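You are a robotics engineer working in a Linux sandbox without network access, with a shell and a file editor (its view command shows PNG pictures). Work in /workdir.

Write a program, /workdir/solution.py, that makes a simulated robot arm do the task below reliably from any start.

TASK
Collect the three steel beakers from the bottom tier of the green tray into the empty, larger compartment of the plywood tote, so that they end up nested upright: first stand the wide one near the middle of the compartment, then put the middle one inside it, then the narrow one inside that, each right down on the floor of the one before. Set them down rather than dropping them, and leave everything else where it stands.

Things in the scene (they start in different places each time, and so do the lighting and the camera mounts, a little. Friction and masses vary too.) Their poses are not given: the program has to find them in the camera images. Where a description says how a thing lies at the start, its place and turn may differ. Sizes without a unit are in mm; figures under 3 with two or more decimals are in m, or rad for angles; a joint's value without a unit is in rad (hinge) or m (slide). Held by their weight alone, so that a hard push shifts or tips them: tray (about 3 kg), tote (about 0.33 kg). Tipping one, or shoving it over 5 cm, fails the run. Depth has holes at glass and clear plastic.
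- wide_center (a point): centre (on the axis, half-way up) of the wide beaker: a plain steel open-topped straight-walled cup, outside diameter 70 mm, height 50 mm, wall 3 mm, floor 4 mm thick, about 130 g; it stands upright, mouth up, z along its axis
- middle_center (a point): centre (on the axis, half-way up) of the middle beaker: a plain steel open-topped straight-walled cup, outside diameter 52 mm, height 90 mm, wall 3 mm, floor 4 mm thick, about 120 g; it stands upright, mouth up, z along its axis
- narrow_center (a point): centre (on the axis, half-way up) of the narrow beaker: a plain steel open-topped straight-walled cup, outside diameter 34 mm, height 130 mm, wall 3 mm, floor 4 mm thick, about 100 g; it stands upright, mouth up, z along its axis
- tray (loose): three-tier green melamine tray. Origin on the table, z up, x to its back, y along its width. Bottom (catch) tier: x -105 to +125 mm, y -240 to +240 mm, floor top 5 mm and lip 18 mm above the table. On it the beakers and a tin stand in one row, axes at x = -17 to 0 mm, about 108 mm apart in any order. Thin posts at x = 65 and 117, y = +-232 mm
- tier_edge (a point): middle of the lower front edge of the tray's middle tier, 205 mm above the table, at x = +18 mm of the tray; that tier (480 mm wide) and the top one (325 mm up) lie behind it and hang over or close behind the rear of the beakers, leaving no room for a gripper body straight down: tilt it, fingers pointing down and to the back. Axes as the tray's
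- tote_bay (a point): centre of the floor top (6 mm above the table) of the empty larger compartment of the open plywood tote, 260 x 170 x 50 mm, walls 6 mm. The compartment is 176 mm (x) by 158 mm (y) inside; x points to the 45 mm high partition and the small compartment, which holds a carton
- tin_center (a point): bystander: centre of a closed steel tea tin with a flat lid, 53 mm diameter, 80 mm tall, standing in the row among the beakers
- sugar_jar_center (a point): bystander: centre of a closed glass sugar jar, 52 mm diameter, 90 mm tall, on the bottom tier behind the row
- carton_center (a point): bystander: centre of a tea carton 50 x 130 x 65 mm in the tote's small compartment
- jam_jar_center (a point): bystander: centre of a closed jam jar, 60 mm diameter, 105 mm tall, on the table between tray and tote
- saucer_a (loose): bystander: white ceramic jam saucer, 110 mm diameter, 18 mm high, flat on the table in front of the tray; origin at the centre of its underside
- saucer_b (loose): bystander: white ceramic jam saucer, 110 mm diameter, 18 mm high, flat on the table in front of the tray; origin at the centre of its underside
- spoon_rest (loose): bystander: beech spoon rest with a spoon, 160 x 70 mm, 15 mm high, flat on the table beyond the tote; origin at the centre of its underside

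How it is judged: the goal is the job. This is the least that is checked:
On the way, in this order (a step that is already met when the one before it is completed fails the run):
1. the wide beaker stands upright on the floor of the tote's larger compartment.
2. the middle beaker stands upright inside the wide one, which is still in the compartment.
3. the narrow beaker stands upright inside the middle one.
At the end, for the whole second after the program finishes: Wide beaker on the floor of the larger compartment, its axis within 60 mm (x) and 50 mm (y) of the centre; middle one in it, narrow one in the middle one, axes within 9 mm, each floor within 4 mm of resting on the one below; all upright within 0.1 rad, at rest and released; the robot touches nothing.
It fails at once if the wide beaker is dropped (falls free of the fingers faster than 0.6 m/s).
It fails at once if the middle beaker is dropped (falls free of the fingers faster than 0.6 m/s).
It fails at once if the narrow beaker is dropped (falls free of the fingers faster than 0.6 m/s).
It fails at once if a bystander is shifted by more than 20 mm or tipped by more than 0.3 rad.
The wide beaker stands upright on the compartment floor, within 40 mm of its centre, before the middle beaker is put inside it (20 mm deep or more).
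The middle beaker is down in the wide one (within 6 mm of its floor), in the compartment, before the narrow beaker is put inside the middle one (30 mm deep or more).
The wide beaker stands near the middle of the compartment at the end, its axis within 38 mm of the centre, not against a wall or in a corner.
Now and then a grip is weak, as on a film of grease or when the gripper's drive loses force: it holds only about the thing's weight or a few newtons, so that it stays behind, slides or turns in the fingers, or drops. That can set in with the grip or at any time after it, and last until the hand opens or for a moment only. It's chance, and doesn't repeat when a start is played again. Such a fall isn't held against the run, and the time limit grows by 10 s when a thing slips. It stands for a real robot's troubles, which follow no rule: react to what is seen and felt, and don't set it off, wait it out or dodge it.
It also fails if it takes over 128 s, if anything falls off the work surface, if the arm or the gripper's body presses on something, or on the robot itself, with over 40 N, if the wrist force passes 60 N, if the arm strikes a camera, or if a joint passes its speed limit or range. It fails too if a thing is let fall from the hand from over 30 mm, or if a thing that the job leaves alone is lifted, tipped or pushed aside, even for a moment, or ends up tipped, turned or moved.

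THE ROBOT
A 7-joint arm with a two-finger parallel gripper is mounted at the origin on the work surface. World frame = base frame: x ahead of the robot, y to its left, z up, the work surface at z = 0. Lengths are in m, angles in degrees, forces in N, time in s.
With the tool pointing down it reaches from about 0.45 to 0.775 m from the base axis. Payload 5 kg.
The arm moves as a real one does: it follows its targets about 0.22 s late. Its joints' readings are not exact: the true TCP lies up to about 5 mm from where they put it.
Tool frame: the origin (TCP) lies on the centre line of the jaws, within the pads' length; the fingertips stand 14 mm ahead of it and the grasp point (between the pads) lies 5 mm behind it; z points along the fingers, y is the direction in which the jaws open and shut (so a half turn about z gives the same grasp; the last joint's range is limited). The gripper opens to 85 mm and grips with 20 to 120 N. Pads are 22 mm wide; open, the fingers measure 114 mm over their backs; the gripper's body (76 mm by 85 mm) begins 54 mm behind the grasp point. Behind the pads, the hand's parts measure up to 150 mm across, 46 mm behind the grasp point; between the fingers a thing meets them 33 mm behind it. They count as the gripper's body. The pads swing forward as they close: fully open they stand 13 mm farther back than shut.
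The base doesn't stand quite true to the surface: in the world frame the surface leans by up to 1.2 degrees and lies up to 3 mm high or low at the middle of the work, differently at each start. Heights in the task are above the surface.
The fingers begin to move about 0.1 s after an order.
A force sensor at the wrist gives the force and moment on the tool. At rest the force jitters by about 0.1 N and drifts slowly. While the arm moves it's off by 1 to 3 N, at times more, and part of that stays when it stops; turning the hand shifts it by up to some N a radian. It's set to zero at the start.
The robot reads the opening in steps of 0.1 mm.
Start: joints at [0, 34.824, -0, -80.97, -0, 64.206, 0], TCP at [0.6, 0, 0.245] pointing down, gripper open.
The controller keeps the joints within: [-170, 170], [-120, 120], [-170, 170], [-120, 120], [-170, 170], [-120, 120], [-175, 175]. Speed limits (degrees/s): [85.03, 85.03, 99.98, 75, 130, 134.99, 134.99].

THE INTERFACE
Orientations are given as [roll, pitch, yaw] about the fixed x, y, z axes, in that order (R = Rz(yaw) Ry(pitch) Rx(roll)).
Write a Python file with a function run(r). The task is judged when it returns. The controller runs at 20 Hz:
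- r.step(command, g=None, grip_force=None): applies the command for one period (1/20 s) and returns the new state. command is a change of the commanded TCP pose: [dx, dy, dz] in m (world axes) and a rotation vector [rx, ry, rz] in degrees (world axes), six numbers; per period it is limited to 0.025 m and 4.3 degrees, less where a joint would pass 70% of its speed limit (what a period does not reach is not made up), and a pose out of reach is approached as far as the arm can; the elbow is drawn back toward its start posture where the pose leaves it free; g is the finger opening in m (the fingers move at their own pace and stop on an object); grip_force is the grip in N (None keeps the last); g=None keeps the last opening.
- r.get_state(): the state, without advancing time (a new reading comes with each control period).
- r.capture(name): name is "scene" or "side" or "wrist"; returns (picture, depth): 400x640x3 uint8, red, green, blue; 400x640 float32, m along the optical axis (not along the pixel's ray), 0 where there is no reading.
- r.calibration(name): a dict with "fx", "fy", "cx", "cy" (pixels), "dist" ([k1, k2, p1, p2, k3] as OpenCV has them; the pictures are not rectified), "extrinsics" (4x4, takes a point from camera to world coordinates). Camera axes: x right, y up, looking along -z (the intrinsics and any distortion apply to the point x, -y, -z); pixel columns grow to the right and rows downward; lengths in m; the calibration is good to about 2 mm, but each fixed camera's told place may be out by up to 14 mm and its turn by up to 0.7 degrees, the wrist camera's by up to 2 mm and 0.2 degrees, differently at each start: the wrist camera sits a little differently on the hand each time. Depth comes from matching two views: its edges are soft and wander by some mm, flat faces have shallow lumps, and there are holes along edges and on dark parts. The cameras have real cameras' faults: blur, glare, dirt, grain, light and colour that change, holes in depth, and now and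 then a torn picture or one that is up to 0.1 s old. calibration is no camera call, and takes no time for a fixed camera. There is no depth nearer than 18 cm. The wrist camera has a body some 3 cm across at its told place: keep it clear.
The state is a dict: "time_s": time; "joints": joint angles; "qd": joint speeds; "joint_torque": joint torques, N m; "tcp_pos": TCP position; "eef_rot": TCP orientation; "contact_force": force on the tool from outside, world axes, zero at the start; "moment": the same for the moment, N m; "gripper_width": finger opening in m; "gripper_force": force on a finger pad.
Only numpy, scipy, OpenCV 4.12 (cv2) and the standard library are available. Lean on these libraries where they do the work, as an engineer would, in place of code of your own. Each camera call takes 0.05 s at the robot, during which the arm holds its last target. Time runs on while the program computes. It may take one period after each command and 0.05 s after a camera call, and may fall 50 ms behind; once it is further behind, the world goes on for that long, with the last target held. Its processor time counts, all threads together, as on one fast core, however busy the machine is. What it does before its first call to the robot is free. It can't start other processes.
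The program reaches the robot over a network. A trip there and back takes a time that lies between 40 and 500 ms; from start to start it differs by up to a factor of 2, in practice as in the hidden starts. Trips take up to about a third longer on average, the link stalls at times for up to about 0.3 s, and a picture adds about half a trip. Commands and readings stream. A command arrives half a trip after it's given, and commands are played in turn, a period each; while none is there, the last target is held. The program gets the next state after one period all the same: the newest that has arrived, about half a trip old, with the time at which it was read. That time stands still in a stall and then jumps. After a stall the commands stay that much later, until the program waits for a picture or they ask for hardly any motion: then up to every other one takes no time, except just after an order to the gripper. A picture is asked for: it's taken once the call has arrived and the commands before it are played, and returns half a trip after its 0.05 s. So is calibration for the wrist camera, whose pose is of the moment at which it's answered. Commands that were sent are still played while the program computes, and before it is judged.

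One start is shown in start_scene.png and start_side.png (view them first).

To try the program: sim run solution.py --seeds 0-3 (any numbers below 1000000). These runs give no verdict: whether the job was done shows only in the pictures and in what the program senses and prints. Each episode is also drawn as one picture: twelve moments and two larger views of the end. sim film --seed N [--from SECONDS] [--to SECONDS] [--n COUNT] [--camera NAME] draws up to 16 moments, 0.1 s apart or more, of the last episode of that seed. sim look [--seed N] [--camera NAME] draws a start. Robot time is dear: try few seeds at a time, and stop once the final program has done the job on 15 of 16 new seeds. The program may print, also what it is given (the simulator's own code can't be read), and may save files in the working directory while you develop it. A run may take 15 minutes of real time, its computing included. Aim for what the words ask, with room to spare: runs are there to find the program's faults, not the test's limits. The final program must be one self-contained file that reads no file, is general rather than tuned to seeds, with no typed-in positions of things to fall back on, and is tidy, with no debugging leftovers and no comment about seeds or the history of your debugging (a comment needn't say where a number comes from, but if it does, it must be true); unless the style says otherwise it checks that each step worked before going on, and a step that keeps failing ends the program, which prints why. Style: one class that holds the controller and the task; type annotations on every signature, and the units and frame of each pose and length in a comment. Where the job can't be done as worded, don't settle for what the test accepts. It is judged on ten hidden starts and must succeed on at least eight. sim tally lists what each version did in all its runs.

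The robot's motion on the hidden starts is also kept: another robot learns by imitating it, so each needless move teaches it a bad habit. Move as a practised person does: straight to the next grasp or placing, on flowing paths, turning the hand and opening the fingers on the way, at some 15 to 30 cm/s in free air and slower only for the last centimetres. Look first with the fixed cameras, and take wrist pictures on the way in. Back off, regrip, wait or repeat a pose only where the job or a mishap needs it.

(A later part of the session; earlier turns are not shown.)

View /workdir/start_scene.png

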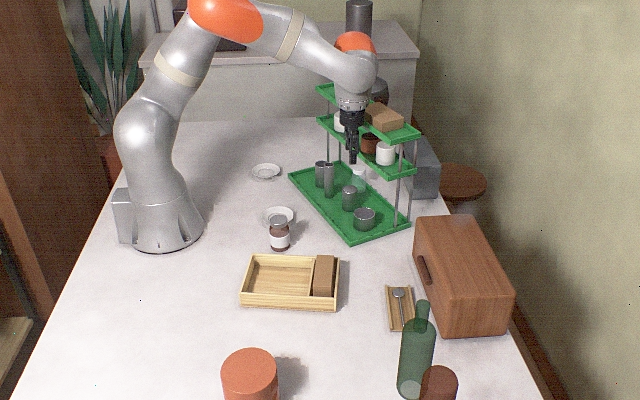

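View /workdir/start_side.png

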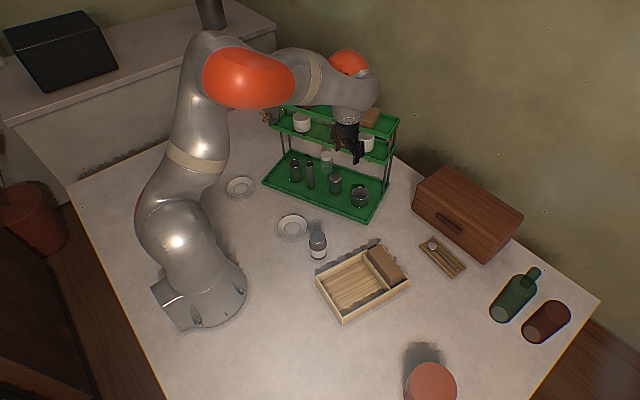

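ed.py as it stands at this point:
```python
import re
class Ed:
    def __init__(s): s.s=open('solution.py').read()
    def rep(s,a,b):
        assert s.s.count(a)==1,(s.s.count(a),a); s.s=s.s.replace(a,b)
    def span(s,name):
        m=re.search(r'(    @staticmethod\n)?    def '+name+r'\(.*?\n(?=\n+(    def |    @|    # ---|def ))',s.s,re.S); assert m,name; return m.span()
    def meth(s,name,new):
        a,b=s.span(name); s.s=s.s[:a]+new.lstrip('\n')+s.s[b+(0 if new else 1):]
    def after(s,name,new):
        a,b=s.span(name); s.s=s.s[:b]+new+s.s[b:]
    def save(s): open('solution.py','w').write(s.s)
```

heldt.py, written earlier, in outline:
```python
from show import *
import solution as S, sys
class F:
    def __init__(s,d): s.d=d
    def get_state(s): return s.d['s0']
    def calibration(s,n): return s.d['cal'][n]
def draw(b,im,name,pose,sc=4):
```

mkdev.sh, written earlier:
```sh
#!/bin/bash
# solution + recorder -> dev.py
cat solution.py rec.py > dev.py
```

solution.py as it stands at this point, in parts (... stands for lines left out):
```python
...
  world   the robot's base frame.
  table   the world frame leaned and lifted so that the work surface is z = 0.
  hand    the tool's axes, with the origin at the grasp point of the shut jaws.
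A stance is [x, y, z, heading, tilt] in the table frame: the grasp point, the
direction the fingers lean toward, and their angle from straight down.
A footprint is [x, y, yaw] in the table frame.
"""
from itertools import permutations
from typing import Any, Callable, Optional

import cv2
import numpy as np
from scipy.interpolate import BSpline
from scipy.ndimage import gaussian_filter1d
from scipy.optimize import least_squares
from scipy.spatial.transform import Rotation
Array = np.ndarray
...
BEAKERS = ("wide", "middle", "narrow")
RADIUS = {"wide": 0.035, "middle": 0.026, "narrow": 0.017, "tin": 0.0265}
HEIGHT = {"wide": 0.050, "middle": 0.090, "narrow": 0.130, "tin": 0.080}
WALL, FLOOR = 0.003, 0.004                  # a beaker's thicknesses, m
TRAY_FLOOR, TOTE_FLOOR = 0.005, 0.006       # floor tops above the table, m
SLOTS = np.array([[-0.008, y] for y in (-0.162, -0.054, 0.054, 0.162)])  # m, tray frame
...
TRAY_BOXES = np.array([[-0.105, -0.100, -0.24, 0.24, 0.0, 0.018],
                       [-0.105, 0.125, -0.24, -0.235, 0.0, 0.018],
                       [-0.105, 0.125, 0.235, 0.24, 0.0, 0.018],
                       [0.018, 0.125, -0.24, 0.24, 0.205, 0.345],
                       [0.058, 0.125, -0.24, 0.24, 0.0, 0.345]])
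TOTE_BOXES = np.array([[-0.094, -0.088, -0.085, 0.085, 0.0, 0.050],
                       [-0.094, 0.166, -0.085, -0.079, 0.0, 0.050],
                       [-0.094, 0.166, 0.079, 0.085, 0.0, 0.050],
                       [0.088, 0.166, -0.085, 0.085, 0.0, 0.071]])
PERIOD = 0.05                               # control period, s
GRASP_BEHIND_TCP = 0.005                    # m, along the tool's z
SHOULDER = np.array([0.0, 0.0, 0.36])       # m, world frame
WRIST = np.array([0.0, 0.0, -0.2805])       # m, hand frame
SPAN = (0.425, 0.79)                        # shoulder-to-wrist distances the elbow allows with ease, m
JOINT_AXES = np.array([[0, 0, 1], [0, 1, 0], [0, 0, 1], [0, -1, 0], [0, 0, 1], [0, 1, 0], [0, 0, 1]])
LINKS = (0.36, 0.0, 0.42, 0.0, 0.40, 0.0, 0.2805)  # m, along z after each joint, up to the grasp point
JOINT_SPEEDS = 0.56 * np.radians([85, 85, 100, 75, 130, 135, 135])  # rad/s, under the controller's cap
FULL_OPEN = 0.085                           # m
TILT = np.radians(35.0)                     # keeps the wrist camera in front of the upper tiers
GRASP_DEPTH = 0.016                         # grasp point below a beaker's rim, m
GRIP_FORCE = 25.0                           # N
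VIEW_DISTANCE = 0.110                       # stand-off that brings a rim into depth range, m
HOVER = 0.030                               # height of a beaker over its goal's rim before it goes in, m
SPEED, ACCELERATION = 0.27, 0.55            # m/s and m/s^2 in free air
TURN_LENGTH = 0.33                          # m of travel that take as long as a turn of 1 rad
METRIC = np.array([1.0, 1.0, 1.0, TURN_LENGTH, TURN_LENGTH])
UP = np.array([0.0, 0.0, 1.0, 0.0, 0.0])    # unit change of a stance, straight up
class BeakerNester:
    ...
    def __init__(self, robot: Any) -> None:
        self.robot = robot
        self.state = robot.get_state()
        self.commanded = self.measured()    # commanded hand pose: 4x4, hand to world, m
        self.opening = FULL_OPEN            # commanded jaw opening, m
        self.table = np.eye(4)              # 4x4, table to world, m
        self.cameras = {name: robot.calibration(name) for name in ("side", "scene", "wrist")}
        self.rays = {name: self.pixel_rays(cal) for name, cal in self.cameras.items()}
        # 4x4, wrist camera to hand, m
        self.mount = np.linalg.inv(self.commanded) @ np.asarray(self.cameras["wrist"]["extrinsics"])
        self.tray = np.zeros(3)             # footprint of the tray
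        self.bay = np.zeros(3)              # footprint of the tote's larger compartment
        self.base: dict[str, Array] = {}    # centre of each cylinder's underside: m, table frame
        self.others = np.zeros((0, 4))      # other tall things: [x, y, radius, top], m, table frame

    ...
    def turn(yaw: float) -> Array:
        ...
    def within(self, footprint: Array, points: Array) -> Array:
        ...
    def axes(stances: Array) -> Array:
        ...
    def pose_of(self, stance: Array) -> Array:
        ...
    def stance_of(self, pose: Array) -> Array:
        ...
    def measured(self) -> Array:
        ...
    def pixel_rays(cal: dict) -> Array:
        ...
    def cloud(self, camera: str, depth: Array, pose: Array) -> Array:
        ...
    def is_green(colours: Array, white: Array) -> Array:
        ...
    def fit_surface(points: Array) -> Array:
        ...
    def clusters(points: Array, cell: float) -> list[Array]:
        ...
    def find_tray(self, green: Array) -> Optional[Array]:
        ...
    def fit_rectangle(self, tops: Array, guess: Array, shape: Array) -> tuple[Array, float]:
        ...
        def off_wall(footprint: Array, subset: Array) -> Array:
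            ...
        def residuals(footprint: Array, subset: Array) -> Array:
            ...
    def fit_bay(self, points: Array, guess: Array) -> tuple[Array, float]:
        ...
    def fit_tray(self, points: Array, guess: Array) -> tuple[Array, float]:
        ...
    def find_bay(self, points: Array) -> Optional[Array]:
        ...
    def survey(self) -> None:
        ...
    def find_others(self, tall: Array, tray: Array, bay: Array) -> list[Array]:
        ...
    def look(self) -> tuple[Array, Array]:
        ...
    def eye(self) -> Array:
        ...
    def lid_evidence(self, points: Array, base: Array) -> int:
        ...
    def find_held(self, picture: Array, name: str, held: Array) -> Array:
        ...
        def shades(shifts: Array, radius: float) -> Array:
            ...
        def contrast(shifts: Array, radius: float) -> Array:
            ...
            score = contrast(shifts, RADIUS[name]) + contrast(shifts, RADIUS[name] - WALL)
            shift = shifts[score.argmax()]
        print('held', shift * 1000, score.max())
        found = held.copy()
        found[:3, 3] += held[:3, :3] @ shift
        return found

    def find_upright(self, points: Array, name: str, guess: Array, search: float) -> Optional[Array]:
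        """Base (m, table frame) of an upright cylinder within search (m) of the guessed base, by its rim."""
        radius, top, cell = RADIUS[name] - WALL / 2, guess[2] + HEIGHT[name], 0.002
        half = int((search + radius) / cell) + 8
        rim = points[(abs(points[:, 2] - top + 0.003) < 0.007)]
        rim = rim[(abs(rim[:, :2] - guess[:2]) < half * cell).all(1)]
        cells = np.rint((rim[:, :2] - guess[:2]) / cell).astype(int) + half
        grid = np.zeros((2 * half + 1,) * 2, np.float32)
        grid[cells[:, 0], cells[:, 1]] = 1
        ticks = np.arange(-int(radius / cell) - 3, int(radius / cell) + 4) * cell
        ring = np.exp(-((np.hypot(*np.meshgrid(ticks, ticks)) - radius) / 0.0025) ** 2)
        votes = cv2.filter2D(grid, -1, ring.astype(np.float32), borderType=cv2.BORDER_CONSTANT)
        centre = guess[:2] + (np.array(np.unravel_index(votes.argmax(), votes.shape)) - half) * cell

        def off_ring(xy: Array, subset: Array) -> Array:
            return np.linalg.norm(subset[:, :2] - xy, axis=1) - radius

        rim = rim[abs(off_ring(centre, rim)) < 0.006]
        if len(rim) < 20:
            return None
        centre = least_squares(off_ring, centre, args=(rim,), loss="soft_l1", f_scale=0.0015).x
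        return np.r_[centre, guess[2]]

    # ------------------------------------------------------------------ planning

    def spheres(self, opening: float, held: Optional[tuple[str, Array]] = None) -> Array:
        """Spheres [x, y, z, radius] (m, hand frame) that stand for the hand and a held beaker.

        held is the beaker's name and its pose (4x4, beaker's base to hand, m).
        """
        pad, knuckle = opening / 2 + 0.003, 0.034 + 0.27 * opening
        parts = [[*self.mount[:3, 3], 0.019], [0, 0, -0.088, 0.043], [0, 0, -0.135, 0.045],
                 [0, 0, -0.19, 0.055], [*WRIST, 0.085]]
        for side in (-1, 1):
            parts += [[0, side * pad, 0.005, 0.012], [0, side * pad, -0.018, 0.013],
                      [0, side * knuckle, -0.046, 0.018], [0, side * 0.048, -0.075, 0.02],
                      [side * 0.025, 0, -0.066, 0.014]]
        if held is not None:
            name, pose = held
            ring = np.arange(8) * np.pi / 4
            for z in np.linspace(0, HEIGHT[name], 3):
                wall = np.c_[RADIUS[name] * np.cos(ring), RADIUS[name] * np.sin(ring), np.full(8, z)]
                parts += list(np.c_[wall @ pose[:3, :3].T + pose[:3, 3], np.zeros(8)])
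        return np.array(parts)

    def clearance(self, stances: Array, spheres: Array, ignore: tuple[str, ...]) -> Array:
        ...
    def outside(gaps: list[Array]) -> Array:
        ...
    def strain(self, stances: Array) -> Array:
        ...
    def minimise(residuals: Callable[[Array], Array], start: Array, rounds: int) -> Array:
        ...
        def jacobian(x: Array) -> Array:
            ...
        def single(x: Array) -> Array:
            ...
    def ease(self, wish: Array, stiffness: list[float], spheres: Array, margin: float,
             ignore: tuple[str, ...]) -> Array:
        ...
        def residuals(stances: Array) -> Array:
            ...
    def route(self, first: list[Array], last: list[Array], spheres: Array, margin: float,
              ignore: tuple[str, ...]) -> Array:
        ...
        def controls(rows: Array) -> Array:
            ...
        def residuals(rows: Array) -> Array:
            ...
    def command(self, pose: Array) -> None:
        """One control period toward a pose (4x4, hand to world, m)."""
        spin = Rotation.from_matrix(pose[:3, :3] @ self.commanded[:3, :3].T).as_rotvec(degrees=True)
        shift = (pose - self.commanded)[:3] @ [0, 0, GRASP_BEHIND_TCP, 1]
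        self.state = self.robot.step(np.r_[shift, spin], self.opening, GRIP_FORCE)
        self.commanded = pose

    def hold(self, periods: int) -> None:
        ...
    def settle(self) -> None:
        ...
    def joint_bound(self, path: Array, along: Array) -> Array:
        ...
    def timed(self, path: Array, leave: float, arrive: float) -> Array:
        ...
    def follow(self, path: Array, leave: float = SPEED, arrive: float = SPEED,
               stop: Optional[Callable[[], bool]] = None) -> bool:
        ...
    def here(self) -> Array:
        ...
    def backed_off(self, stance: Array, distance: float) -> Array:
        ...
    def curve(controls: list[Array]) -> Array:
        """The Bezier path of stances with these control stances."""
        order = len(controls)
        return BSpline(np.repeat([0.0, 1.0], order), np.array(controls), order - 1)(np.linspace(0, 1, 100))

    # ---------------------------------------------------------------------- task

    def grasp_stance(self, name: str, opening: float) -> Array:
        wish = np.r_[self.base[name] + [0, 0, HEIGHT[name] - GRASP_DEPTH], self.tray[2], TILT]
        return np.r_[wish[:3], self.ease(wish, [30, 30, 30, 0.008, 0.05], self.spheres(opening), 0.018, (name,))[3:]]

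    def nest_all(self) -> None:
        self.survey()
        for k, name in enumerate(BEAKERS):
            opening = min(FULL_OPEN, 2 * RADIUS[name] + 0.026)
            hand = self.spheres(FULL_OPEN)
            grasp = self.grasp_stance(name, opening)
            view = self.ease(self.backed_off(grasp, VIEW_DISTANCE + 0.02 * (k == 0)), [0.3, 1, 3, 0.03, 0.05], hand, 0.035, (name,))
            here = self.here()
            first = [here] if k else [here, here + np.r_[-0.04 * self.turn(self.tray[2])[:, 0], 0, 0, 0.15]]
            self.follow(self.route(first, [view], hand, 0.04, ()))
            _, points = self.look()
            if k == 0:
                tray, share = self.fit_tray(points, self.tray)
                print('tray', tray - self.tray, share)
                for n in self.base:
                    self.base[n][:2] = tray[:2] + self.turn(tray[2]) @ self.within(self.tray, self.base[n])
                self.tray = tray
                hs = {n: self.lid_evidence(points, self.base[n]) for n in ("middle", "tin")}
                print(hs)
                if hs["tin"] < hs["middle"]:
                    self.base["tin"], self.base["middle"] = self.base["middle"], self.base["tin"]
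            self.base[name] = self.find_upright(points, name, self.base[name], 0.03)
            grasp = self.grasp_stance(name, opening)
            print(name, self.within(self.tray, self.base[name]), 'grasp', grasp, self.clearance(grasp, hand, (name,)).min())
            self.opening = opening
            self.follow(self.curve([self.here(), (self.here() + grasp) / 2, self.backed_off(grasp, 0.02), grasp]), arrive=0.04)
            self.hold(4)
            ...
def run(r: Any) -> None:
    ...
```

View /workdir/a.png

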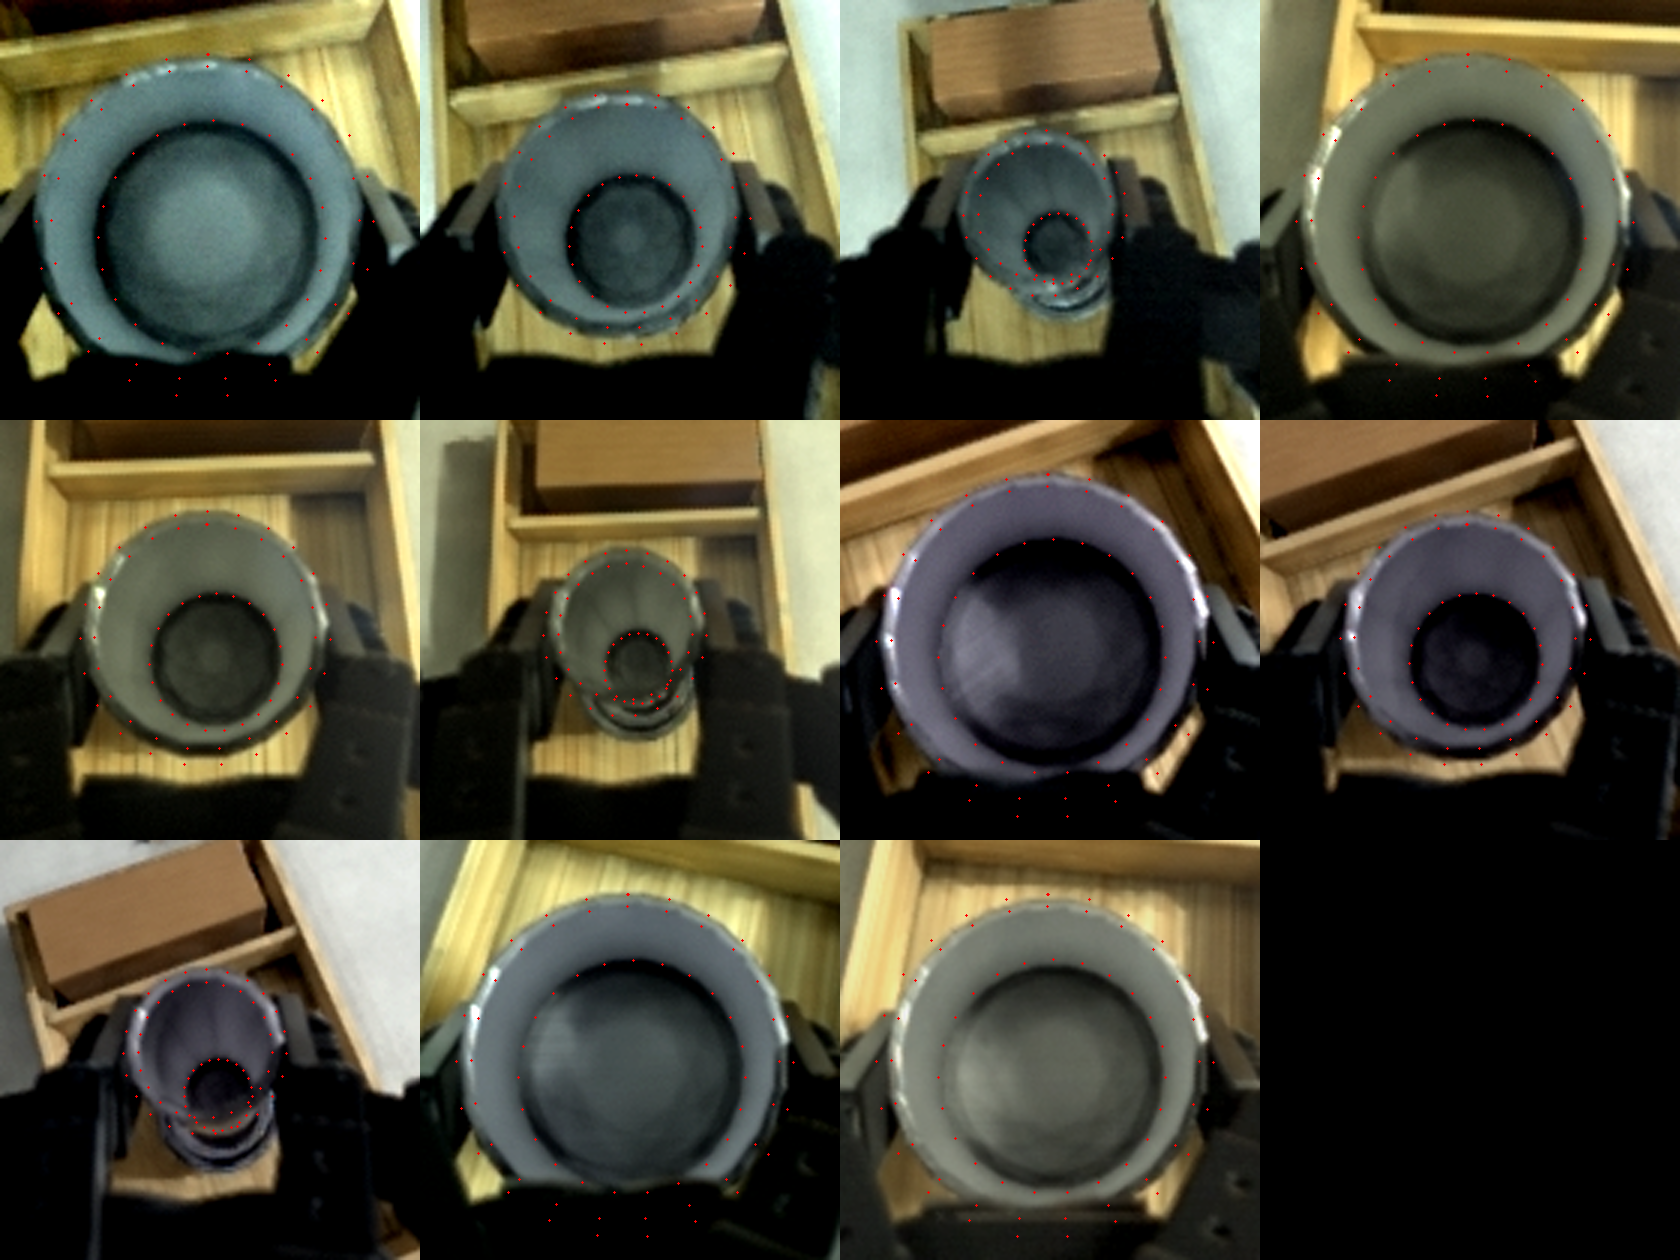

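```bash
cd /workdir; python3 - <<'E'
from ed import *
e=Ed()
e.rep("GRIP_FORCE = 25.0                           # N","GRIP, FIRM_GRIP = 20.0, 70.0                # N: as a rule, and once a slip is felt\nCREEP = 0.0025                              # m/s while feeling for a floor")
e.rep('''        self.table = np.eye(4) ''','''        self.grip = GRIP                    # commanded grip, N
        self.held = np.eye(4)               # 4x4, base of the gripped beaker to hand, m
        self.feel = (0.0, 0.0)              # opening (m) and pad force (N) when that pose was established
        self.slipped = False                # whether the beaker may have moved in the present grip
        self.table = np.eye(4) ''')
e.rep("self.opening, GRIP_FORCE)","self.opening, self.grip)")
e.meth('find_held','''
    def find_held(self, picture: Array, name: str) -> Optional[Array]:
        """Pose (4x4, base to hand, m) of the gripped beaker, from its rim and the dark edge of its floor."""
        cal, to_camera = self.cameras["wrist"], np.linalg.inv(self.mount) @ self.held
        image = cv2.GaussianBlur(np.sqrt(picture.astype(np.float32) + 4), (0, 0), 0.7)
        angles = np.linspace(-2.6, 2.6, 40)     # the palm hides the rest
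        ring = np.c_[np.cos(angles), np.sin(angles), 0 * angles] @ to_camera[:3, :3].T

        def shades(centres: Array, radius: float) -> Array:
            seen = (centres.reshape(-1, 1, 3) @ to_camera[:3, :3].T + to_camera[:3, 3]) + radius * ring
            pixels = seen[..., :2] / seen[..., 2:] * [-cal["fx"], cal["fy"]] + [cal["cx"], cal["cy"]]
            return cv2.remap(image, pixels.astype(np.float32), None, cv2.INTER_LINEAR)

        def rim_edge(centres: Array) -> Array:
            step = shades(centres, RADIUS[name] + 0.0002) - shades(centres, RADIUS[name] - 0.0012)
            return np.sqrt(abs(step.mean(-1)) + 2 * abs(step[..., 0] - step[..., 2])).mean(1)

        def floor_edge(centres: Array) -> Array:
            inner = RADIUS[name] - WALL
            step = (shades(centres, inner + 0.0012) - shades(centres, inner - 0.0012)).mean(-1)
            return (np.sign(step) * np.sqrt(abs(step))).mean(1)

        def search(edge: Callable[[Array], Array], z: float, span: int) -> tuple[Array, Array]:
            """For each slide, the best centre (m, beaker frame) of a circle at z (m), and its score."""
            best = np.c_[0 * slides, 0 * slides, z - slides]
            for spacing, nx, ny in ((0.0012, span, 2), (0.0004, 2, 2)):
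                grid = np.stack(np.meshgrid(np.arange(-nx, nx + 1), np.arange(-ny, ny + 1), 0), -1)
                centres = best[:, None] + spacing * grid.reshape(-1, 3)
                scores = edge(centres).reshape(len(slides), -1)
                best = centres[np.arange(len(slides)), scores.argmax(1)]
            return best, scores.max(1)

        slides = np.arange(-0.006, 0.034, 0.0015)
        rims, rim_scores = search(rim_edge, HEIGHT[name], 10)
        floors, floor_scores = search(floor_edge, FLOOR, 20)
        k = (rim_scores + floor_scores).argmax()
        print('held', name, slides[k], rims[k, :2] * 1e3, floors[k, :2] * 1e3, rim_scores[k], floor_scores[k], slides[rim_scores.argmax()], slides[floor_scores.argmax()], self.slipped)
        if floor_scores[k] < 0.3:
            return None
        axis = (rims[k] - floors[k]) * [1, 0, 1]
        moved = np.eye(4)
        moved[:3, :3] = Rotation.from_rotvec([0, np.arctan2(axis[0], axis[2]), 0]).as_matrix()
        moved[:3, 3] = floors[k] - FLOOR * moved[:3, 2]
        return self.held @ moved
''')
e.meth('find_upright','''
    def find_upright(self, points: Array, name: str, guess: Array, search: float,
                     band: float = 0.010) -> Optional[Array]:
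        """Base (m, table frame) of an upright cylinder within search (m) of the guessed base.

        Its top band (m) is fitted; the rim alone gives the best fit, the wall finds one out of depth range.
        """
        radius, top, cell = RADIUS[name] - WALL / 2, guess[2] + HEIGHT[name], 0.002
        half = int((search + radius) / cell) + 4
        points = points[(abs(points[:, :2] - guess[:2]) < half * cell).all(1) & (points[:, 2] > top - band)]
        wall, above = points[points[:, 2] < top + 0.004], points[abs(points[:, 2] - top - 0.03) < 0.02]
        grid = np.zeros((2 * half + 1,) * 2, np.float32)
        for subset, vote in ((wall, 1), (above, -1)):
            cells = np.rint((subset[:, :2] - guess[:2]) / cell).astype(int) + half
            grid[cells[:, 0], cells[:, 1]] = vote
        ticks = np.arange(-int(radius / cell) - 4, int(radius / cell) + 5) * cell
        ring = np.exp(-((np.hypot(*np.meshgrid(ticks, ticks)) - radius) / 0.0025) ** 2)
        votes = cv2.matchTemplate(grid, (ring - 0.15 * (name != "tin")).astype(np.float32), cv2.TM_CCORR)
        centre = guess[:2] + (np.array(np.unravel_index(votes.argmax(), votes.shape)) - len(votes) // 2) * cell

        def off_ring(xy: Array, subset: Array) -> Array:
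            return np.linalg.norm(subset[:, :2] - xy, axis=1) - radius

        on_ring = wall[abs(off_ring(centre, wall)) < 0.005]
        if len(on_ring) < 20:
            return None
        centre = least_squares(off_ring, centre, args=(on_ring,), loss="soft_l1", f_scale=0.0015).x
        spokes = wall[abs(off_ring(centre, wall)) < 0.003, :2] - centre
        share = len(np.unique(np.arctan2(spokes[:, 1], spokes[:, 0]) // (np.pi / 12))) / 24
        if band < .02: print('   rim', name, share, len(on_ring), np.percentile(on_ring[:, 2], 75) - top, (off_ring(centre, wall) < -0.007).sum())
        if band > 0.02:
            return np.r_[centre, guess[2]] if share >= 0.3 else None
        hollow = (off_ring(centre, wall) < -0.007).sum() < 0.3 * len(on_ring)
        return np.r_[centre, guess[2]] if share >= 0.5 and hollow else None

    def update_row(self, points: Array) -> None:
        """Correct the tray and the things standing on it from wrist camera points (m, table frame)."""
        tray, share = self.fit_tray(points, self.tray)
        row = [name for name, base in self.base.items() if self.on_tray(base)]
        if share >= 0.35:
            for name in row:
                self.base[name][:2] = tray[:2] + self.turn(tray[2]) @ self.within(self.tray, self.base[name])
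            self.tray = tray
        for name in row:
            # The tin is sought as the middle beaker, which it resembles, and told from it by its lid.
            shape = "middle" if name == "tin" else name
            found = self.find_upright(points, shape, self.base[name], 0.035, HEIGHT[shape] - 0.02)
            if found is not None:
                self.base[name] = found
        if "middle" in row:
            lids = [self.lid_evidence(points, self.base[name]) for name in ("middle", "tin")]
            if lids[0] > lids[1] + 20:
                self.base["tin"], self.base["middle"] = self.base["middle"], self.base["tin"]
        print('   row', share, {n: (self.within(self.tray, self.base[n]) * 1e3).round() for n in row})
''')
e.after('within','''
    def on_tray(self, point: Array) -> bool:
        """Whether a point (m, table frame) is over the tray's bottom tier."""
        return bool((abs(self.within(self.tray, point) - [0.01, 0.0]) < [0.115, 0.24]).all())

    def floor_at(self, point: Array) -> float:
        """Height (m, table frame) of the floor under a point."""
        if self.on_tray(point):
            return TRAY_FLOOR
        return TOTE_FLOOR if (abs(self.within(self.bay, point)) < [0.088, 0.079]).all() else 0.0
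''')
e.rep("held: Optional[tuple[str, Array]] = None","carried: Optional[str] = None")
e.rep('''that stand for the hand and a held beaker.

        held is the beaker's name and its pose (4x4, beaker's base to hand, m).
        """''','''that stand for the hand and a carried beaker."""''')
e.rep('''        if held is not None:
            name, pose = held
            ring = np.arange(8) * np.pi / 4
            for z in np.linspace(0, HEIGHT[name], 3):
                wall = np.c_[RADIUS[name] * np.cos(ring), RADIUS[name] * np.sin(ring), np.full(8, z)]
                parts += list(np.c_[wall @ pose[:3, :3].T + pose[:3, 3], np.zeros(8)])''','''        if carried is not None:
            ring = np.arange(8) * np.pi / 4
            for z in np.linspace(0, HEIGHT[carried], 3):
                wall = np.c_[RADIUS[carried] * np.cos(ring), RADIUS[carried] * np.sin(ring), np.full(8, z)]
                parts += list(np.c_[wall @ self.held[:3, :3].T + self.held[:3, 3], np.zeros(8)])''')
e.meth('grasp_stance','''
    def easy_heading(self, point: Array) -> float:
        """The heading (rad) that suits a point (m, table frame): square to the tray, else across the reach."""
        return self.tray[2] if self.on_tray(point) else np.arctan2(point[1], point[0]) + 0.6

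    @staticmethod
    def opening_for(name: str) -> float:
        """Jaw opening (m) with which the fingers pass round a beaker."""
        return min(FULL_OPEN, 2 * RADIUS[name] + 0.022)

    def grasp_stance(self, name: str) -> Array:
        """The stance in which to grip a standing beaker."""
        base = self.base[name]
        wish = np.r_[base + [0, 0, HEIGHT[name] - GRASP_DEPTH], self.easy_heading(base), TILT]
        eased = self.ease(wish, [30, 30, 30, 0.012, 0.05], self.spheres(self.opening_for(name)), 0.016, (name,))
        return np.r_[wish[:3], eased[3:]]

    def view_stance(self, name: str) -> Array:
        """The stance on the way in to a beaker from which the wrist camera measures it."""
        wish = self.backed_off(self.grasp_stance(name), VIEW_DISTANCE)
        wish[2] = max(wish[2], 0.15)
        return self.ease(wish, [0.3, 1, 3, 0.03, 0.05], self.spheres(FULL_OPEN), 0.035, (name,))

    def goal(self, name: str) -> Array:
        """Where a beaker's base belongs: m, table frame."""
        rank = BEAKERS.index(name)
        return self.base[BEAKERS[rank - 1]] + [0, 0, FLOOR] if rank else np.r_[self.bay[:2], TOTE_FLOOR]

    def standing(self, base: Array, heading: float) -> Array:
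        """The stance that has the gripped beaker upright at base (m, table frame)."""
        stance = np.r_[base, heading, np.arctan2(self.held[0, 2], -self.held[2, 2])]
        stance[:3] -= self.axes(stance) @ self.held[:3, 3]
        return stance

    def holds(self, name: str) -> bool:
        """Whether the jaws stand at a beaker's width."""
        return abs(self.state["gripper_width"] - 2 * RADIUS[name] + 0.001) < 0.006

    def grip_changed(self) -> bool:
        """Whether the fingers feel otherwise than when the held pose was established."""
        return (abs(self.state["gripper_width"] - self.feel[0]) > 0.0005
                or abs(self.state["gripper_force"] / max(self.feel[1], 1.0) - 1.03) > 0.13)

    def locate(self, name: str) -> Optional[str]:
        """Go to the view of a beaker and measure it. Like every step, returns what went wrong, if anything."""
        hand, first = self.spheres(FULL_OPEN), [self.here()]
        if abs(first[0][4]) < 0.1:
            # Pointing straight down, the hand may have its camera over the top tier.
            first.append(first[0] + np.r_[-0.04 * self.turn(self.tray[2])[:, 0], 0, 0, 0.15])
        self.opening, self.grip = FULL_OPEN, GRIP
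        self.follow(self.route(first, [self.view_stance(name)], hand, 0.04, ()))
        for search in (0.03, 0.10):
            _, points = self.look()
            self.update_row(points)
            found = self.find_upright(points, name, self.base[name], search)
            if found is not None:
                self.base[name] = np.r_[found[:2], self.floor_at(found)]
                return None
        self.robot.capture("side"), self.robot.capture("scene")
        raise RuntimeError(f"the {name} beaker is not to be seen standing")

    def pick(self, name: str) -> Optional[str]:
        """Move in round a beaker and grip it."""
        here, grasp = self.here(), self.grasp_stance(name)
        self.opening = self.opening_for(name)
        print(name, 'grasp', grasp, self.clearance(grasp, self.spheres(self.opening), (name,)).min(), self.state['time_s'])
        lead = self.backed_off(grasp, 0.02) + 0.015 * UP
        self.follow(self.route([here], [lead, grasp], self.spheres(self.opening), 0.02, (name,)), arrive=0.04)
        self.hold(1)
        self.opening = 0.0
        steady = 0
        for _ in range(30):
            self.feel = (self.state["gripper_width"], self.state["gripper_force"])
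            self.hold(1)
            steady = steady + 1 if self.feel[1] > 0.7 * GRIP and not self.grip_changed() else 0
            if steady == 2:
                break
        if not self.holds(name):
            return "the fingers did not close on it"
        if steady < 2:
            return "the grip is weak"
        upright = np.eye(4)
        upright[:2, :2], upright[:3, 3] = self.turn(grasp[3]), self.base[name]
        self.held = np.linalg.inv(self.measured()) @ self.table @ upright
        self.slipped = False
        return None

    def carry(self, name: str) -> Optional[str]:
        """Bring the gripped beaker to just above its goal, gripping harder if it slips."""
        rank, here, goal = BEAKERS.index(name), self.here(), self.goal(name)
        above = goal + [0, 0, HOVER + HEIGHT[BEAKERS[max(rank - 1, 0)]]]
        heading = self.easy_heading(goal)
        for base in (goal, above):
            heading = self.ease(self.standing(base, heading), [30, 30, 30, 0.008, 30],
                                self.spheres(FULL_OPEN), 0.018, BEAKERS)[3]
        hover = self.standing(above, heading)
        path = self.route([here, self.backed_off(here, 0.02) + 0.025 * UP], [hover + 0.02 * UP, hover],
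                          self.spheres(2 * RADIUS[name], name), 0.035, (name,))
        return None if self.follow(path, leave=0.05, stop=partial(self.lost, name)) else "it slipped out"

    def lost(self, name: str) -> bool:
        """Watch the grip: note where the beaker is and any slip, and tell whether it is gone."""
        if not self.holds(name):
            return True
        place = (np.linalg.inv(self.table) @ self.measured() @ self.held)[:3, 3]
        self.base[name] = np.r_[place[:2], self.floor_at(place)]
        if self.grip_changed():
            if not self.slipped: print('SLIP felt', self.state['time_s'])
            self.slipped, self.grip = True, FIRM_GRIP
        return False

    def check_held(self, name: str) -> None:
        """Look at the gripped beaker and the tote under it, and take over what has moved."""
        picture, points = self.look()
        self.feel = (self.state["gripper_width"], self.state["gripper_force"])
        bay, share = self.fit_bay(points, self.bay)
        print('   bay', bay - self.bay, share)
        if name == BEAKERS[0] and share >= 0.3:
            self.bay = bay
        seen = self.find_held(picture, name)
        if seen is not None:
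            shift = abs((np.linalg.inv(self.held) @ seen)[:3, 3])
            if self.slipped or (shift > [0.004, 0.004, 0.005]).any():
                self.held, self.slipped = seen, True

    def lower(self, name: str) -> Optional[str]:
        """Lower the gripped beaker until it rests on the floor at its goal."""
        def pressed(force: float) -> bool:
            return self.state["contact_force"][2] - at_rest > force

        def disturbed() -> bool:
            # A grip that is still weak yields at the floor; one that has caught again does not.
            caught = self.grip_changed() and self.state["gripper_force"] > 0.7 * GRIP
            return self.lost(name) or caught or pressed(5.0)

        for _ in range(5):
            if self.lost(name):
                return None
            self.check_held(name)
            at_rest, here = self.state["contact_force"][2], self.here()
            down = self.standing(self.goal(name), here[3])
            doubt = 0.006 if self.slipped else 0.0025     # m, in the height of the beaker's underside
            height = max(here[2] - down[2], doubt)
            path = self.curve([here] + [down + max(share * height, doubt) * UP for share in (0.95, 0.75, 0.0)])
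            if self.follow(path, arrive=0.015, stop=disturbed):
                while self.here()[2] > down[2] - doubt - 0.004 and not (pressed(2.0) or self.lost(name)):
                    self.command(self.pose_of(self.here() - CREEP * PERIOD * UP))
            gap = self.stance_of(self.measured())[2] - down[2]
            print('   touch', gap, pressed(2.0))
            if pressed(2.0) and gap < 0.03:
                self.commanded_back_to_contact()
                return None
            if pressed(2.0):
                self.commanded_back_to_contact()
                self.follow(self.curve([self.here(), down + (gap + HOVER) * UP]))
                self.slipped = True
        raise RuntimeError(f"the {name} beaker does not come down on the floor at its goal")

    def commanded_back_to_contact(self) -> None:
        """Take the target, which runs ahead of the arm, back up to where contact was felt."""
        rise = self.stance_of(self.measured())[2] + 0.0003 - self.here()[2]
        steps = int(abs(rise) / 0.008) + 1
        for _ in range(steps):
            self.command(self.pose_of(self.here() + rise / steps * UP))

    def release(self, name: str) -> Optional[str]:
        """Let go, draw back, and see that the beaker stands at its goal."""
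        self.opening, self.grip = FULL_OPEN, GRIP
        self.hold(5)
        here, goal = self.here(), self.goal(name)
        wish = self.backed_off(np.r_[goal + [0, 0, HEIGHT[name] - GRASP_DEPTH], here[3:]], VIEW_DISTANCE)
        view = self.ease(wish, [0.3, 0.3, 3, 0.03, 0.05], self.spheres(FULL_OPEN), 0.03, BEAKERS)
        self.follow(self.curve([here, here + (view[2] - here[2]) / 2 * UP, view]), leave=0.06)
        for search in (0.02, 0.06):
            _, points = self.look()
            found = self.find_upright(points, name, goal, search)
            if found is not None:
                break
        else:
            return "it does not stand at its goal"
        self.base[name] = found
        bay, share = self.fit_bay(points, self.bay)
        if share >= 0.5:
            self.bay = bay
        print('   placed', found - goal, self.within(self.bay, found), share)
        allowed = 0.025 if name == BEAKERS[0] else 0.012     # m
        return None if np.linalg.norm(found - self.goal(name)) < allowed else "it stands off its goal"
''')
e.meth('nest_all','''
    def nest_all(self) -> None:
        """Do the job; raises RuntimeError with the reason if a step keeps failing."""
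        self.survey()
        for name in BEAKERS:
            for _ in range(4):
                trouble = (self.locate(name) or self.pick(name) or self.carry(name)
                           or self.lower(name) or self.release(name))
                if trouble is None:
                    break
                print(f"{name} beaker: {trouble}")
            else:
                raise RuntimeError(f"the {name} beaker keeps failing: {trouble}")
        print("the three beakers stand nested in the tote")
''')
e.rep("from itertools","from functools import partial\nfrom itertools")
e.s=e.s.replace("commanded_back_to_contact","unload")
e.save()
E
python3 -c "
from heldt import *
import time
for k,b,im,name,h in cases([404447,394663,379725,409062,381888]):
    b.held=h;t=time.time();b.find_held(im,name)
print(time.time()-t)"
```

```text
held wide 0.0014999999999999979 [0.8 1.6] [0.4 2. ] 1.728759 1.5045779 0.0014999999999999979 -1.734723475976807e-18 False
held middle -1.734723475976807e-18 [0.8 1.6] [0.8 1.6] 1.7761421 1.5221132 -1.734723475976807e-18 0.0029999999999999975 False
held narrow -1.734723475976807e-18 [0.4 1.6] [1.2 0.8] 1.569588 1.2552122 -0.0015000000000000013 0.008999999999999996 False
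held wide 0.0014999999999999979 [1.6 0. ] [1.2 0.4] 1.710709 1.4836093 0.0014999999999999979 0.0014999999999999979 False
held middle 0.0014999999999999979 [1.2 0. ] [0.8 0. ] 1.6939881 1.5598265 0.0014999999999999979 0.0029999999999999975 False
held narrow 0.0029999999999999975 [1.6 0. ] [2.4 0.4] 1.5322872 1.1037998 0.0029999999999999975 0.011999999999999995 False
held wide 0.0014999999999999979 [1.6 0. ] [1.2 1.2] 1.9181713 1.4115696 0.0014999999999999979 -0.0015000000000000013 False
held middle 0.0014999999999999979 [0.8 0. ] [0.4 0.4] 1.9108051 1.7637815 0.0014999999999999979 0.004499999999999997 False
held narrow 0.0014999999999999979 [2.  0.4] [ 1.2 -0.4] 1.7390041 1.4561847 -1.734723475976807e-18 0.010499999999999994 False
held wide 0.0014999999999999979 [1.2 0. ] [1.2 0.8] 1.8205999 1.5203995 0.0014999999999999979 -1.734723475976807e-18 False
held wide 0.004499999999999997 [ 1.2 -0.8] [-0.4  0.4] 1.8832318 1.4882681 0.004499999999999997 0.0029999999999999975 False
0.03969097137451172
```

```bash
cd /workdir; python3 - <<'E'
from ed import *
e=Ed()
e.rep('0.15 * (name != "tin")','0.15 * (band < 0.02)')
e.rep("doubt = 0.006 if","doubt = 0.004 if")
e.rep("(shift > [0.004, 0.004, 0.005])","(shift > [0.004, 0.004, 0.004])")
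e.rep('''        self.opening, self.grip = FULL_OPEN, GRIP
        self.follow(self.route(first''','''        self.opening, self.grip = FULL_OPEN, GRIP
        if self.state["gripper_force"] > 0:
            self.opening = self.opening_for(name)
            self.hold(5)
            first.append(self.backed_off(first[0], 0.04))
        self.follow(self.route(first''')
e.save()
E
./mkdev.sh; sim run dev.py --seeds 4-9 | grep -v drawn | cut -c1-190
```

```text
seed 4: ran (43.77 s, 1.0 s of it while the program computed)
  peaks (forces smoothed over 0.04 s; joint_speed as a share of its limit): {'wrist_N': 36.14, 'joint_speed': 0.56}
  printed:
       row 0.675 {'wide': array([ -22., -165.]), 'narrow': array([-52., -61.]), 'middle': array([-12.,  57.]), 'tin': array([ -2., 162.])}
       rim wide 1.0 461 -0.00041072014643267485 0
    wide grasp [ 0.6021 -0.0891  0.039   0.3253  0.6121] 0.015490182866862195 3.8917
    SLIP felt 6.4833
       bay [ 0.0192 -0.0045  0.0006] 0.5
    held wide 0.0014999999999999979 [ 1.6 -0.4] [1.6 0.8] 1.7832588 1.5507519 0.0014999999999999979 0.0014999999999999979 True
       touch -0.0005048068584440762 True
       rim wide 1.0 530 -0.0005968066139214537 0
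       placed [-0.002  -0.0013  0.    ] [-0.0017  0.0004] 0.65
       row 0.75 {'narrow': array([-53., -59.]), 'middle': array([-13.,  55.]), 'tin': array([ -2., 160.])}
       rim middle 1.0 347 -7.396689209367147e-05 0
    middle grasp [0.5662 0.1337 0.079  0.2013 0.6109] 0.026141167067833596 18.35
       bay [-0.0098  0.004  -0.0093] 0.375
    held middle -1.734723475976807e-18 [1.2 0. ] [0.8 0.4] 1.9577938 1.8233063 -1.734723475976807e-18 0.004499999999999997 False
       touch 0.0005981010155460542 True
       rim middle 1.0 376 -0.0001617846006994883 0
       placed [-0.0004 -0.0001  0.    ] [-0.0007  0.0004] 0.65
       row 0.825 {'narrow': array([-54., -61.]), 'tin': array([ -2., 161.])}
       rim narrow 1.0 214 -0.00017829219059536938 0
    narrow grasp [0.5496 0.0079 0.119  0.5156 0.5722] 0.05948636275629696 32.0083
       bay [-0.0084  0.0038 -0.0406] 0.4
    held narrow -1.734723475976807e-18 [1.6 0. ] [1.2 0.4] 1.8806318 1.6192604 -0.0015000000000000013 0.010499999999999994 False
       touch 0.0005298763061623024 True
       rim narrow 1.0 231 -0.0004727938224229067 0
       placed [-0.0003 -0.0003  0.    ] [ 0.0069 -0.0008] 0.65
    the three beakers stand nested in the tote
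    key 409062
seed 5: ran (75.74 s, 1.23 s of it while the program computed)
  peaks (forces smoothed over 0.04 s; joint_speed as a share of its limit): {'wrist_N': 36.45, 'joint_speed': 0.58}
  printed:
       row 0.6 {'narrow': array([ -12., -154.]), 'tin': array([ -0., -56.]), 'wide': array([-19.,  64.]), 'middle': array([-28., 175.])}
       rim wide 1.0 497 -0.0004191052219449237 0
    wide grasp [0.6168 0.1549 0.039  0.3419 0.6122] 0.015792164240724427 4.2833
       bay [ 0.0113  0.0004 -0.0141] 0.525
    held wide 0.0014999999999999979 [2. 0.] [1.6 0. ] 1.7611622 1.6184833 0.004499999999999997 -1.734723475976807e-18 False
       touch 0.0008038123333673694 True
       rim wide 1.0 538 -0.0004361617265261353 0
       placed [-0.0003 -0.0011  0.    ] [0.     0.0002] 0.725
       row 0.8 {'narrow': array([ -12., -154.]), 'tin': array([  0., -56.]), 'middle': array([-29., 176.])}
       rim middle 1.0 390 -0.000379208092277622 0
    middle grasp [0.5763 0.2611 0.079  0.2744 0.6109] 0.04205567944394946 20.7167
       bay [ 0.0005  0.0014 -0.0064] 0.475
    held middle 0.0014999999999999979 [1.6 0. ] [1.6 0. ] 1.8420368 1.7789323 0.0014999999999999979 0.0014999999999999979 False
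       touch 0.0007050384223711154 True
       rim middle 1.0 367 -0.0003524159164200874 0
       placed [-0.0002 -0.0011  0.    ] [-0.0005 -0.0002] 0.675
       row 0.625 {'narrow': array([ -13., -154.]), 'tin': array([ -0., -56.])}
       rim narrow 1.0 245 -0.0004243502838870983 0
    narrow grasp [ 0.6828 -0.0565  0.119   0.2735  0.6109] 0.02608832917172731 36.0417
       bay [ 0.0002  0.0008 -0.0002] 0.375
    held narrow 0.008999999999999996 [3.2 0.4] [1.6 0. ] 1.6577632 1.5005195 0.008999999999999996 0.017999999999999995 False
       touch -0.006691510286633784 False
       bay [ 0.0001  0.0016 -0.0079] 0.525
    held narrow -1.734723475976807e-18 [0.8 0.4] [0. 0.] 1.6412079 1.5068033 -1.734723475976807e-18 -1.734723475976807e-18 True
       touch -0.006173174315650426 False
       bay [ 0.0001  0.0018 -0.0078] 0.525
    held narrow -0.0015000000000000013 [0. 0.] [0. 0.] 1.6787218 1.544101 -0.0015000000000000013 -1.734723475976807e-18 True
       touch -0.00652656458122014 False
       bay [ 0.0001  0.0019 -0.0113] 0.525
    held narrow -1.734723475976807e-18 [0. 0.] [-0.4  0.4] 1.6431412 1.4788662 -1.734723475976807e-18 0.0029999999999999975 True
       touch -0.006694474817254631 False
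       bay [ 0.0001  0.0021 -0.0135] 0.525
    held narrow -1.734723475976807e-18 [-0.4  0. ] [-0.4  0. ] 1.6465031 1.4936441 -1.734723475976807e-18 0.004499999999999997 True
       touch -0.006714430068280791 False
    stopped: the narrow beaker does not come down on the floor at its goal
    key 392040
seed 6: ran (45.97 s, 0.91 s of it while the program computed)
  peaks (forces smoothed over 0.04 s; joint_speed as a share of its limit): {'wrist_N': 30.91, 'joint_speed': 0.56}
  printed:
       row 0.575 {'wide': array([ -34., -163.]), 'tin': array([ -4., 157.]), 'narrow': array([-35.,  62.]), 'middle': array([-21., -70.])}
       rim wide 0.8333333333333334 370 -0.0005118857279140521 0
    wide grasp [ 0.6618 -0.0512  0.039   0.3766  0.6096] 0.014634845127413074 4.4
       bay [ 0.0009 -0.0071 -0.0203] 0.45
    held wide -1.734723475976807e-18 [ 1.2 -0.4] [ 0.4 -0.4] 2.0630443 1.5146129 -1.734723475976807e-18 0.0014999999999999979 False
       touch 0.00044201476241882004 True
       rim wide 1.0 533 -0.0006378698573297759 0
       placed [-0.0007 -0.001   0.    ] [-0.0001  0.0017] 0.65
       row 0.75 {'tin': array([ -1., 157.]), 'narrow': array([-35.,  61.]), 'middle': array([-21., -70.])}
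       rim middle 1.0 383 -0.0006032200475438454 0
    middle grasp [0.6594 0.0458 0.079  0.1495 0.6109] 0.03438985348648951 18.2333
       bay [ 0.0005  0.0024 -0.0163] 0.425
    held middle -1.734723475976807e-18 [ 1.6 -0.4] [0.8 0. ] 2.07187 1.647636 -1.734723475976807e-18 0.004499999999999997 False
       touch 0.0014227966038445478 True
       rim middle 1.0 405 -0.0005639757283733698 0
       placed [-0.0004 -0.001   0.    ] [-0.      0.0012] 0.7
       row 0.8 {'tin': array([ -1., 157.]), 'narrow': array([-37.,  61.])}
       rim narrow 1.0 239 -0.0006103318364338861 0
    narrow grasp [0.6247 0.1758 0.119  0.1509 0.6109] 0.043144136289808524 32.95
       bay [ 0.0008  0.0025 -0.0071] 0.4
    held narrow 0.0014999999999999979 [ 2.4 -0.4] [ 1.2 -0.4] 1.9840797 1.3890722 0.0014999999999999979 0.017999999999999995 False
       touch 0.000880339880799802 True
       rim narrow 1.0 241 -0.0003770796444274027 0
       placed [-0.0004 -0.001   0.    ] [-0.0007 -0.0002] 0.675
    the three beakers stand nested in the tote
    key 399936
seed 7: ran (48.43 s, 0.99 s of it while the program computed)
  peaks (forces smoothed over 0.04 s; joint_speed as a share of its limit): {'wrist_N': 35.74, 'joint_speed': 0.57}
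  printed:
       row 0.7 {'narrow': array([ -40., -153.]), 'tin': array([ -4., 156.]), 'wide': array([-35.,  37.]), 'middle': array([-34., -63.])}
       rim wide 0.7916666666666666 399 -0.0005754185511995732 0
    wide grasp [ 0.5825  0.1772  0.039  -0.1221  0.6151] 0.01560874246763751 4.7333
       bay [ 0.0127 -0.0068 -0.0105] 0.475
    held wide -1.734723475976807e-18 [2.  1.2] [1.6 2.4] 1.9456825 1.2324908 -1.734723475976807e-18 -0.003000000000000001 False
       touch 0.0003772377804991886 True
       rim wide 1.0 551 -0.0004353596875718638 0
       placed [-0.0005 -0.0001  0.    ] [0.0009 0.0028] 0.625
       row 0.7 {'narrow': array([ -40., -152.]), 'tin': array([ -4., 157.]), 'middle': array([-35., -64.])}
       rim middle 1.0 353 -0.00015494130581512888 0
    middle grasp [ 0.5861  0.0751  0.079  -0.1499  0.6161] 0.01553165995007202 21.7
       bay [ 0.0011  0.0025 -0.0099] 0.4
    held middle 0.0014999999999999979 [1.6 0.8] [1.6 1.2] 2.0045192 1.6613556 -1.734723475976807e-18 0.0029999999999999975 False
       touch 0.0014273180605965247 True
       rim middle 1.0 396 -0.00037637187983238785 0
       placed [0.     0.0002 0.    ] [0.0011 0.0039] 0.675
       row 0.75 {'narrow': array([ -41., -153.]), 'tin': array([ -5., 157.])}
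       rim narrow 1.0 198 -0.00033667569781381523 0
    narrow grasp [ 0.5836 -0.0164  0.119   0.0674  0.5881] 0.050779633696613896 36.0833
       bay [-0.0094  0.0036 -0.0139] 0.375
    held narrow -1.734723475976807e-18 [1.6 0.8] [1.2 0. ] 1.886853 1.3802621 -1.734723475976807e-18 0.010499999999999994 False
       touch 0.0007429468964979258 True
       rim narrow 1.0 239 -0.0003364785144965021 0
       placed [-0.0004 -0.0008  0.    ] [0.0002 0.0025] 0.675
    the three beakers stand nested in the tote
    key 364269
seed 8: ran (49.03 s, 0.95 s of it while the program computed)
  peaks (forces smoothed over 0.04 s; joint_speed as a share of its limit): {'wrist_N': 33.64, 'joint_speed': 0.57}
  printed:
       row 0.75 {'tin': array([-11.,  51.]), 'narrow': array([-40., -18.]), 'middle': array([  -7., -177.]), 'wide': array([ -6., 141.])}
       rim wide 1.0 494 -0.00042588256818505005 0
    wide grasp [ 0.521   0.339   0.039  -0.1804  0.608 ] 0.013566343363273711 5.2
    SLIP felt 8.35
       bay [-0.0033  0.0119 -0.0008] 0.475
    held wide 0.0014999999999999979 [3.2 1.2] [2.4 2. ] 2.053578 1.5108949 0.0014999999999999979 0.0014999999999999979 True
       touch 0.0009267677327775142 True
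       rim wide 1.0 570 -0.0005031988762473419 0
       placed [-0.0023 -0.0016  0.    ] [ 0.0101 -0.0004] 0.6
       row 0.7 {'tin': array([-15.,  47.]), 'narrow': array([-40., -19.]), 'middle': array([  -8., -177.])}
       rim middle 1.0 395 -0.000366320334275666 0
    middle grasp [0.6292 0.033  0.079  0.3416 0.6109] 0.021206304803350385 22.375
       bay [0.0118 0.001  0.0014] 0.45
    held middle -1.734723475976807e-18 [1.6 0.8] [0.8 1.2] 2.0403476 1.7380152 -1.734723475976807e-18 0.004499999999999997 False
       touch 0.0015625757587551664 True
       rim middle 1.0 379 -0.0005738864054431331 0
       placed [ 0.0001 -0.0002  0.    ] [-0.0016 -0.0001] 0.7
       row 0.875 {'tin': array([-10.,  50.]), 'narrow': array([-41., -19.])}
       rim narrow 1.0 221 -0.00017895095343359313 0
    narrow grasp [0.5446 0.1732 0.119  0.3787 0.5551] 0.02395014641979482 36.1
       bay [-0.009   0.0028 -0.0262] 0.4
    held narrow -0.0015000000000000013 [0.4 0.8] [0.  0.4] 1.8973906 1.4861298 -0.0015000000000000013 0.010499999999999994 False
       touch 0.0008705804150536955 True
       rim narrow 1.0 227 -0.00021949064305093469 0
       placed [-0.0007 -0.0004  0.    ] [-0.0022 -0.0008] 0.7
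    the three beakers stand nested in the tote
    key 426434
seed 9: ran (45.13 s, 0.9 s of it while the program computed)
  peaks (forces smoothed over 0.04 s; joint_speed as a share of its limit): {'wrist_N': 28.48, 'joint_speed': 0.57}
  printed:
       row 0.65 {'tin': array([ -1., -53.]), 'middle': array([ -29., -144.]), 'wide': array([-33.,  48.]), 'narrow': array([-34., 182.])}
       rim wide 0.7916666666666666 367 -0.00035404117536497887 0
    wide grasp [0.5804 0.0835 0.039  0.3943 0.6109] 0.022904239778555043 3.9417
    SLIP felt 6.475
       bay [ 0.0154 -0.0173 -0.015 ] 0.5
    held wide 0.0014999999999999979 [ 1.6 -0.8] [ 1.6 -0.4] 1.7953749 1.1344073 0.0014999999999999979 -1.734723475976807e-18 True
       touch -0.0005356798448400493 True
       rim wide 1.0 533 -0.00045245572049249644 0
       placed [-0.0019 -0.0006  0.    ] [-0.0017  0.0013] 0.65
       row 0.725 {'tin': array([ -1., -54.]), 'middle': array([ -31., -145.]), 'narrow': array([-34., 183.])}
       rim middle 1.0 377 -0.000420641864842336 0
    middle grasp [ 0.6566 -0.0968  0.079   0.3925  0.6109] 0.018946377157927977 18.6333
       bay [ 0.0002  0.0011 -0.0025] 0.425
    held middle -1.734723475976807e-18 [ 0.8 -0.8] [ 0.8 -0.4] 1.7424386 1.3860215 -1.734723475976807e-18 0.0014999999999999979 False
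       touch 0.0010695213494862355 True
       rim middle 1.0 393 -0.0006130645362590614 0
       placed [-0.0003 -0.0013  0.    ] [-0.0011  0.001 ] 0.675
       row 0.725 {'tin': array([ -1., -53.]), 'narrow': array([-36., 182.])}
       rim narrow 1.0 192 -0.0001573890747181561 0
    narrow grasp [0.526  0.2081 0.119  0.419  0.538 ] 0.038671882578391784 32.2583
       bay [-0.0077  0.0049 -0.0355] 0.4
    held narrow -1.734723475976807e-18 [ 0.8 -0.8] [0.4 0. ] 1.7793262 1.226622 -1.734723475976807e-18 0.007499999999999996 False
       touch 0.0008141696467351689 True
       rim narrow 1.0 211 -0.0002894456114117261 0
       placed [-0.0003 -0.0007  0.    ] [ 0.0065 -0.0002] 0.7
    the three beakers stand nested in the tote
    key 397955
6 run
```

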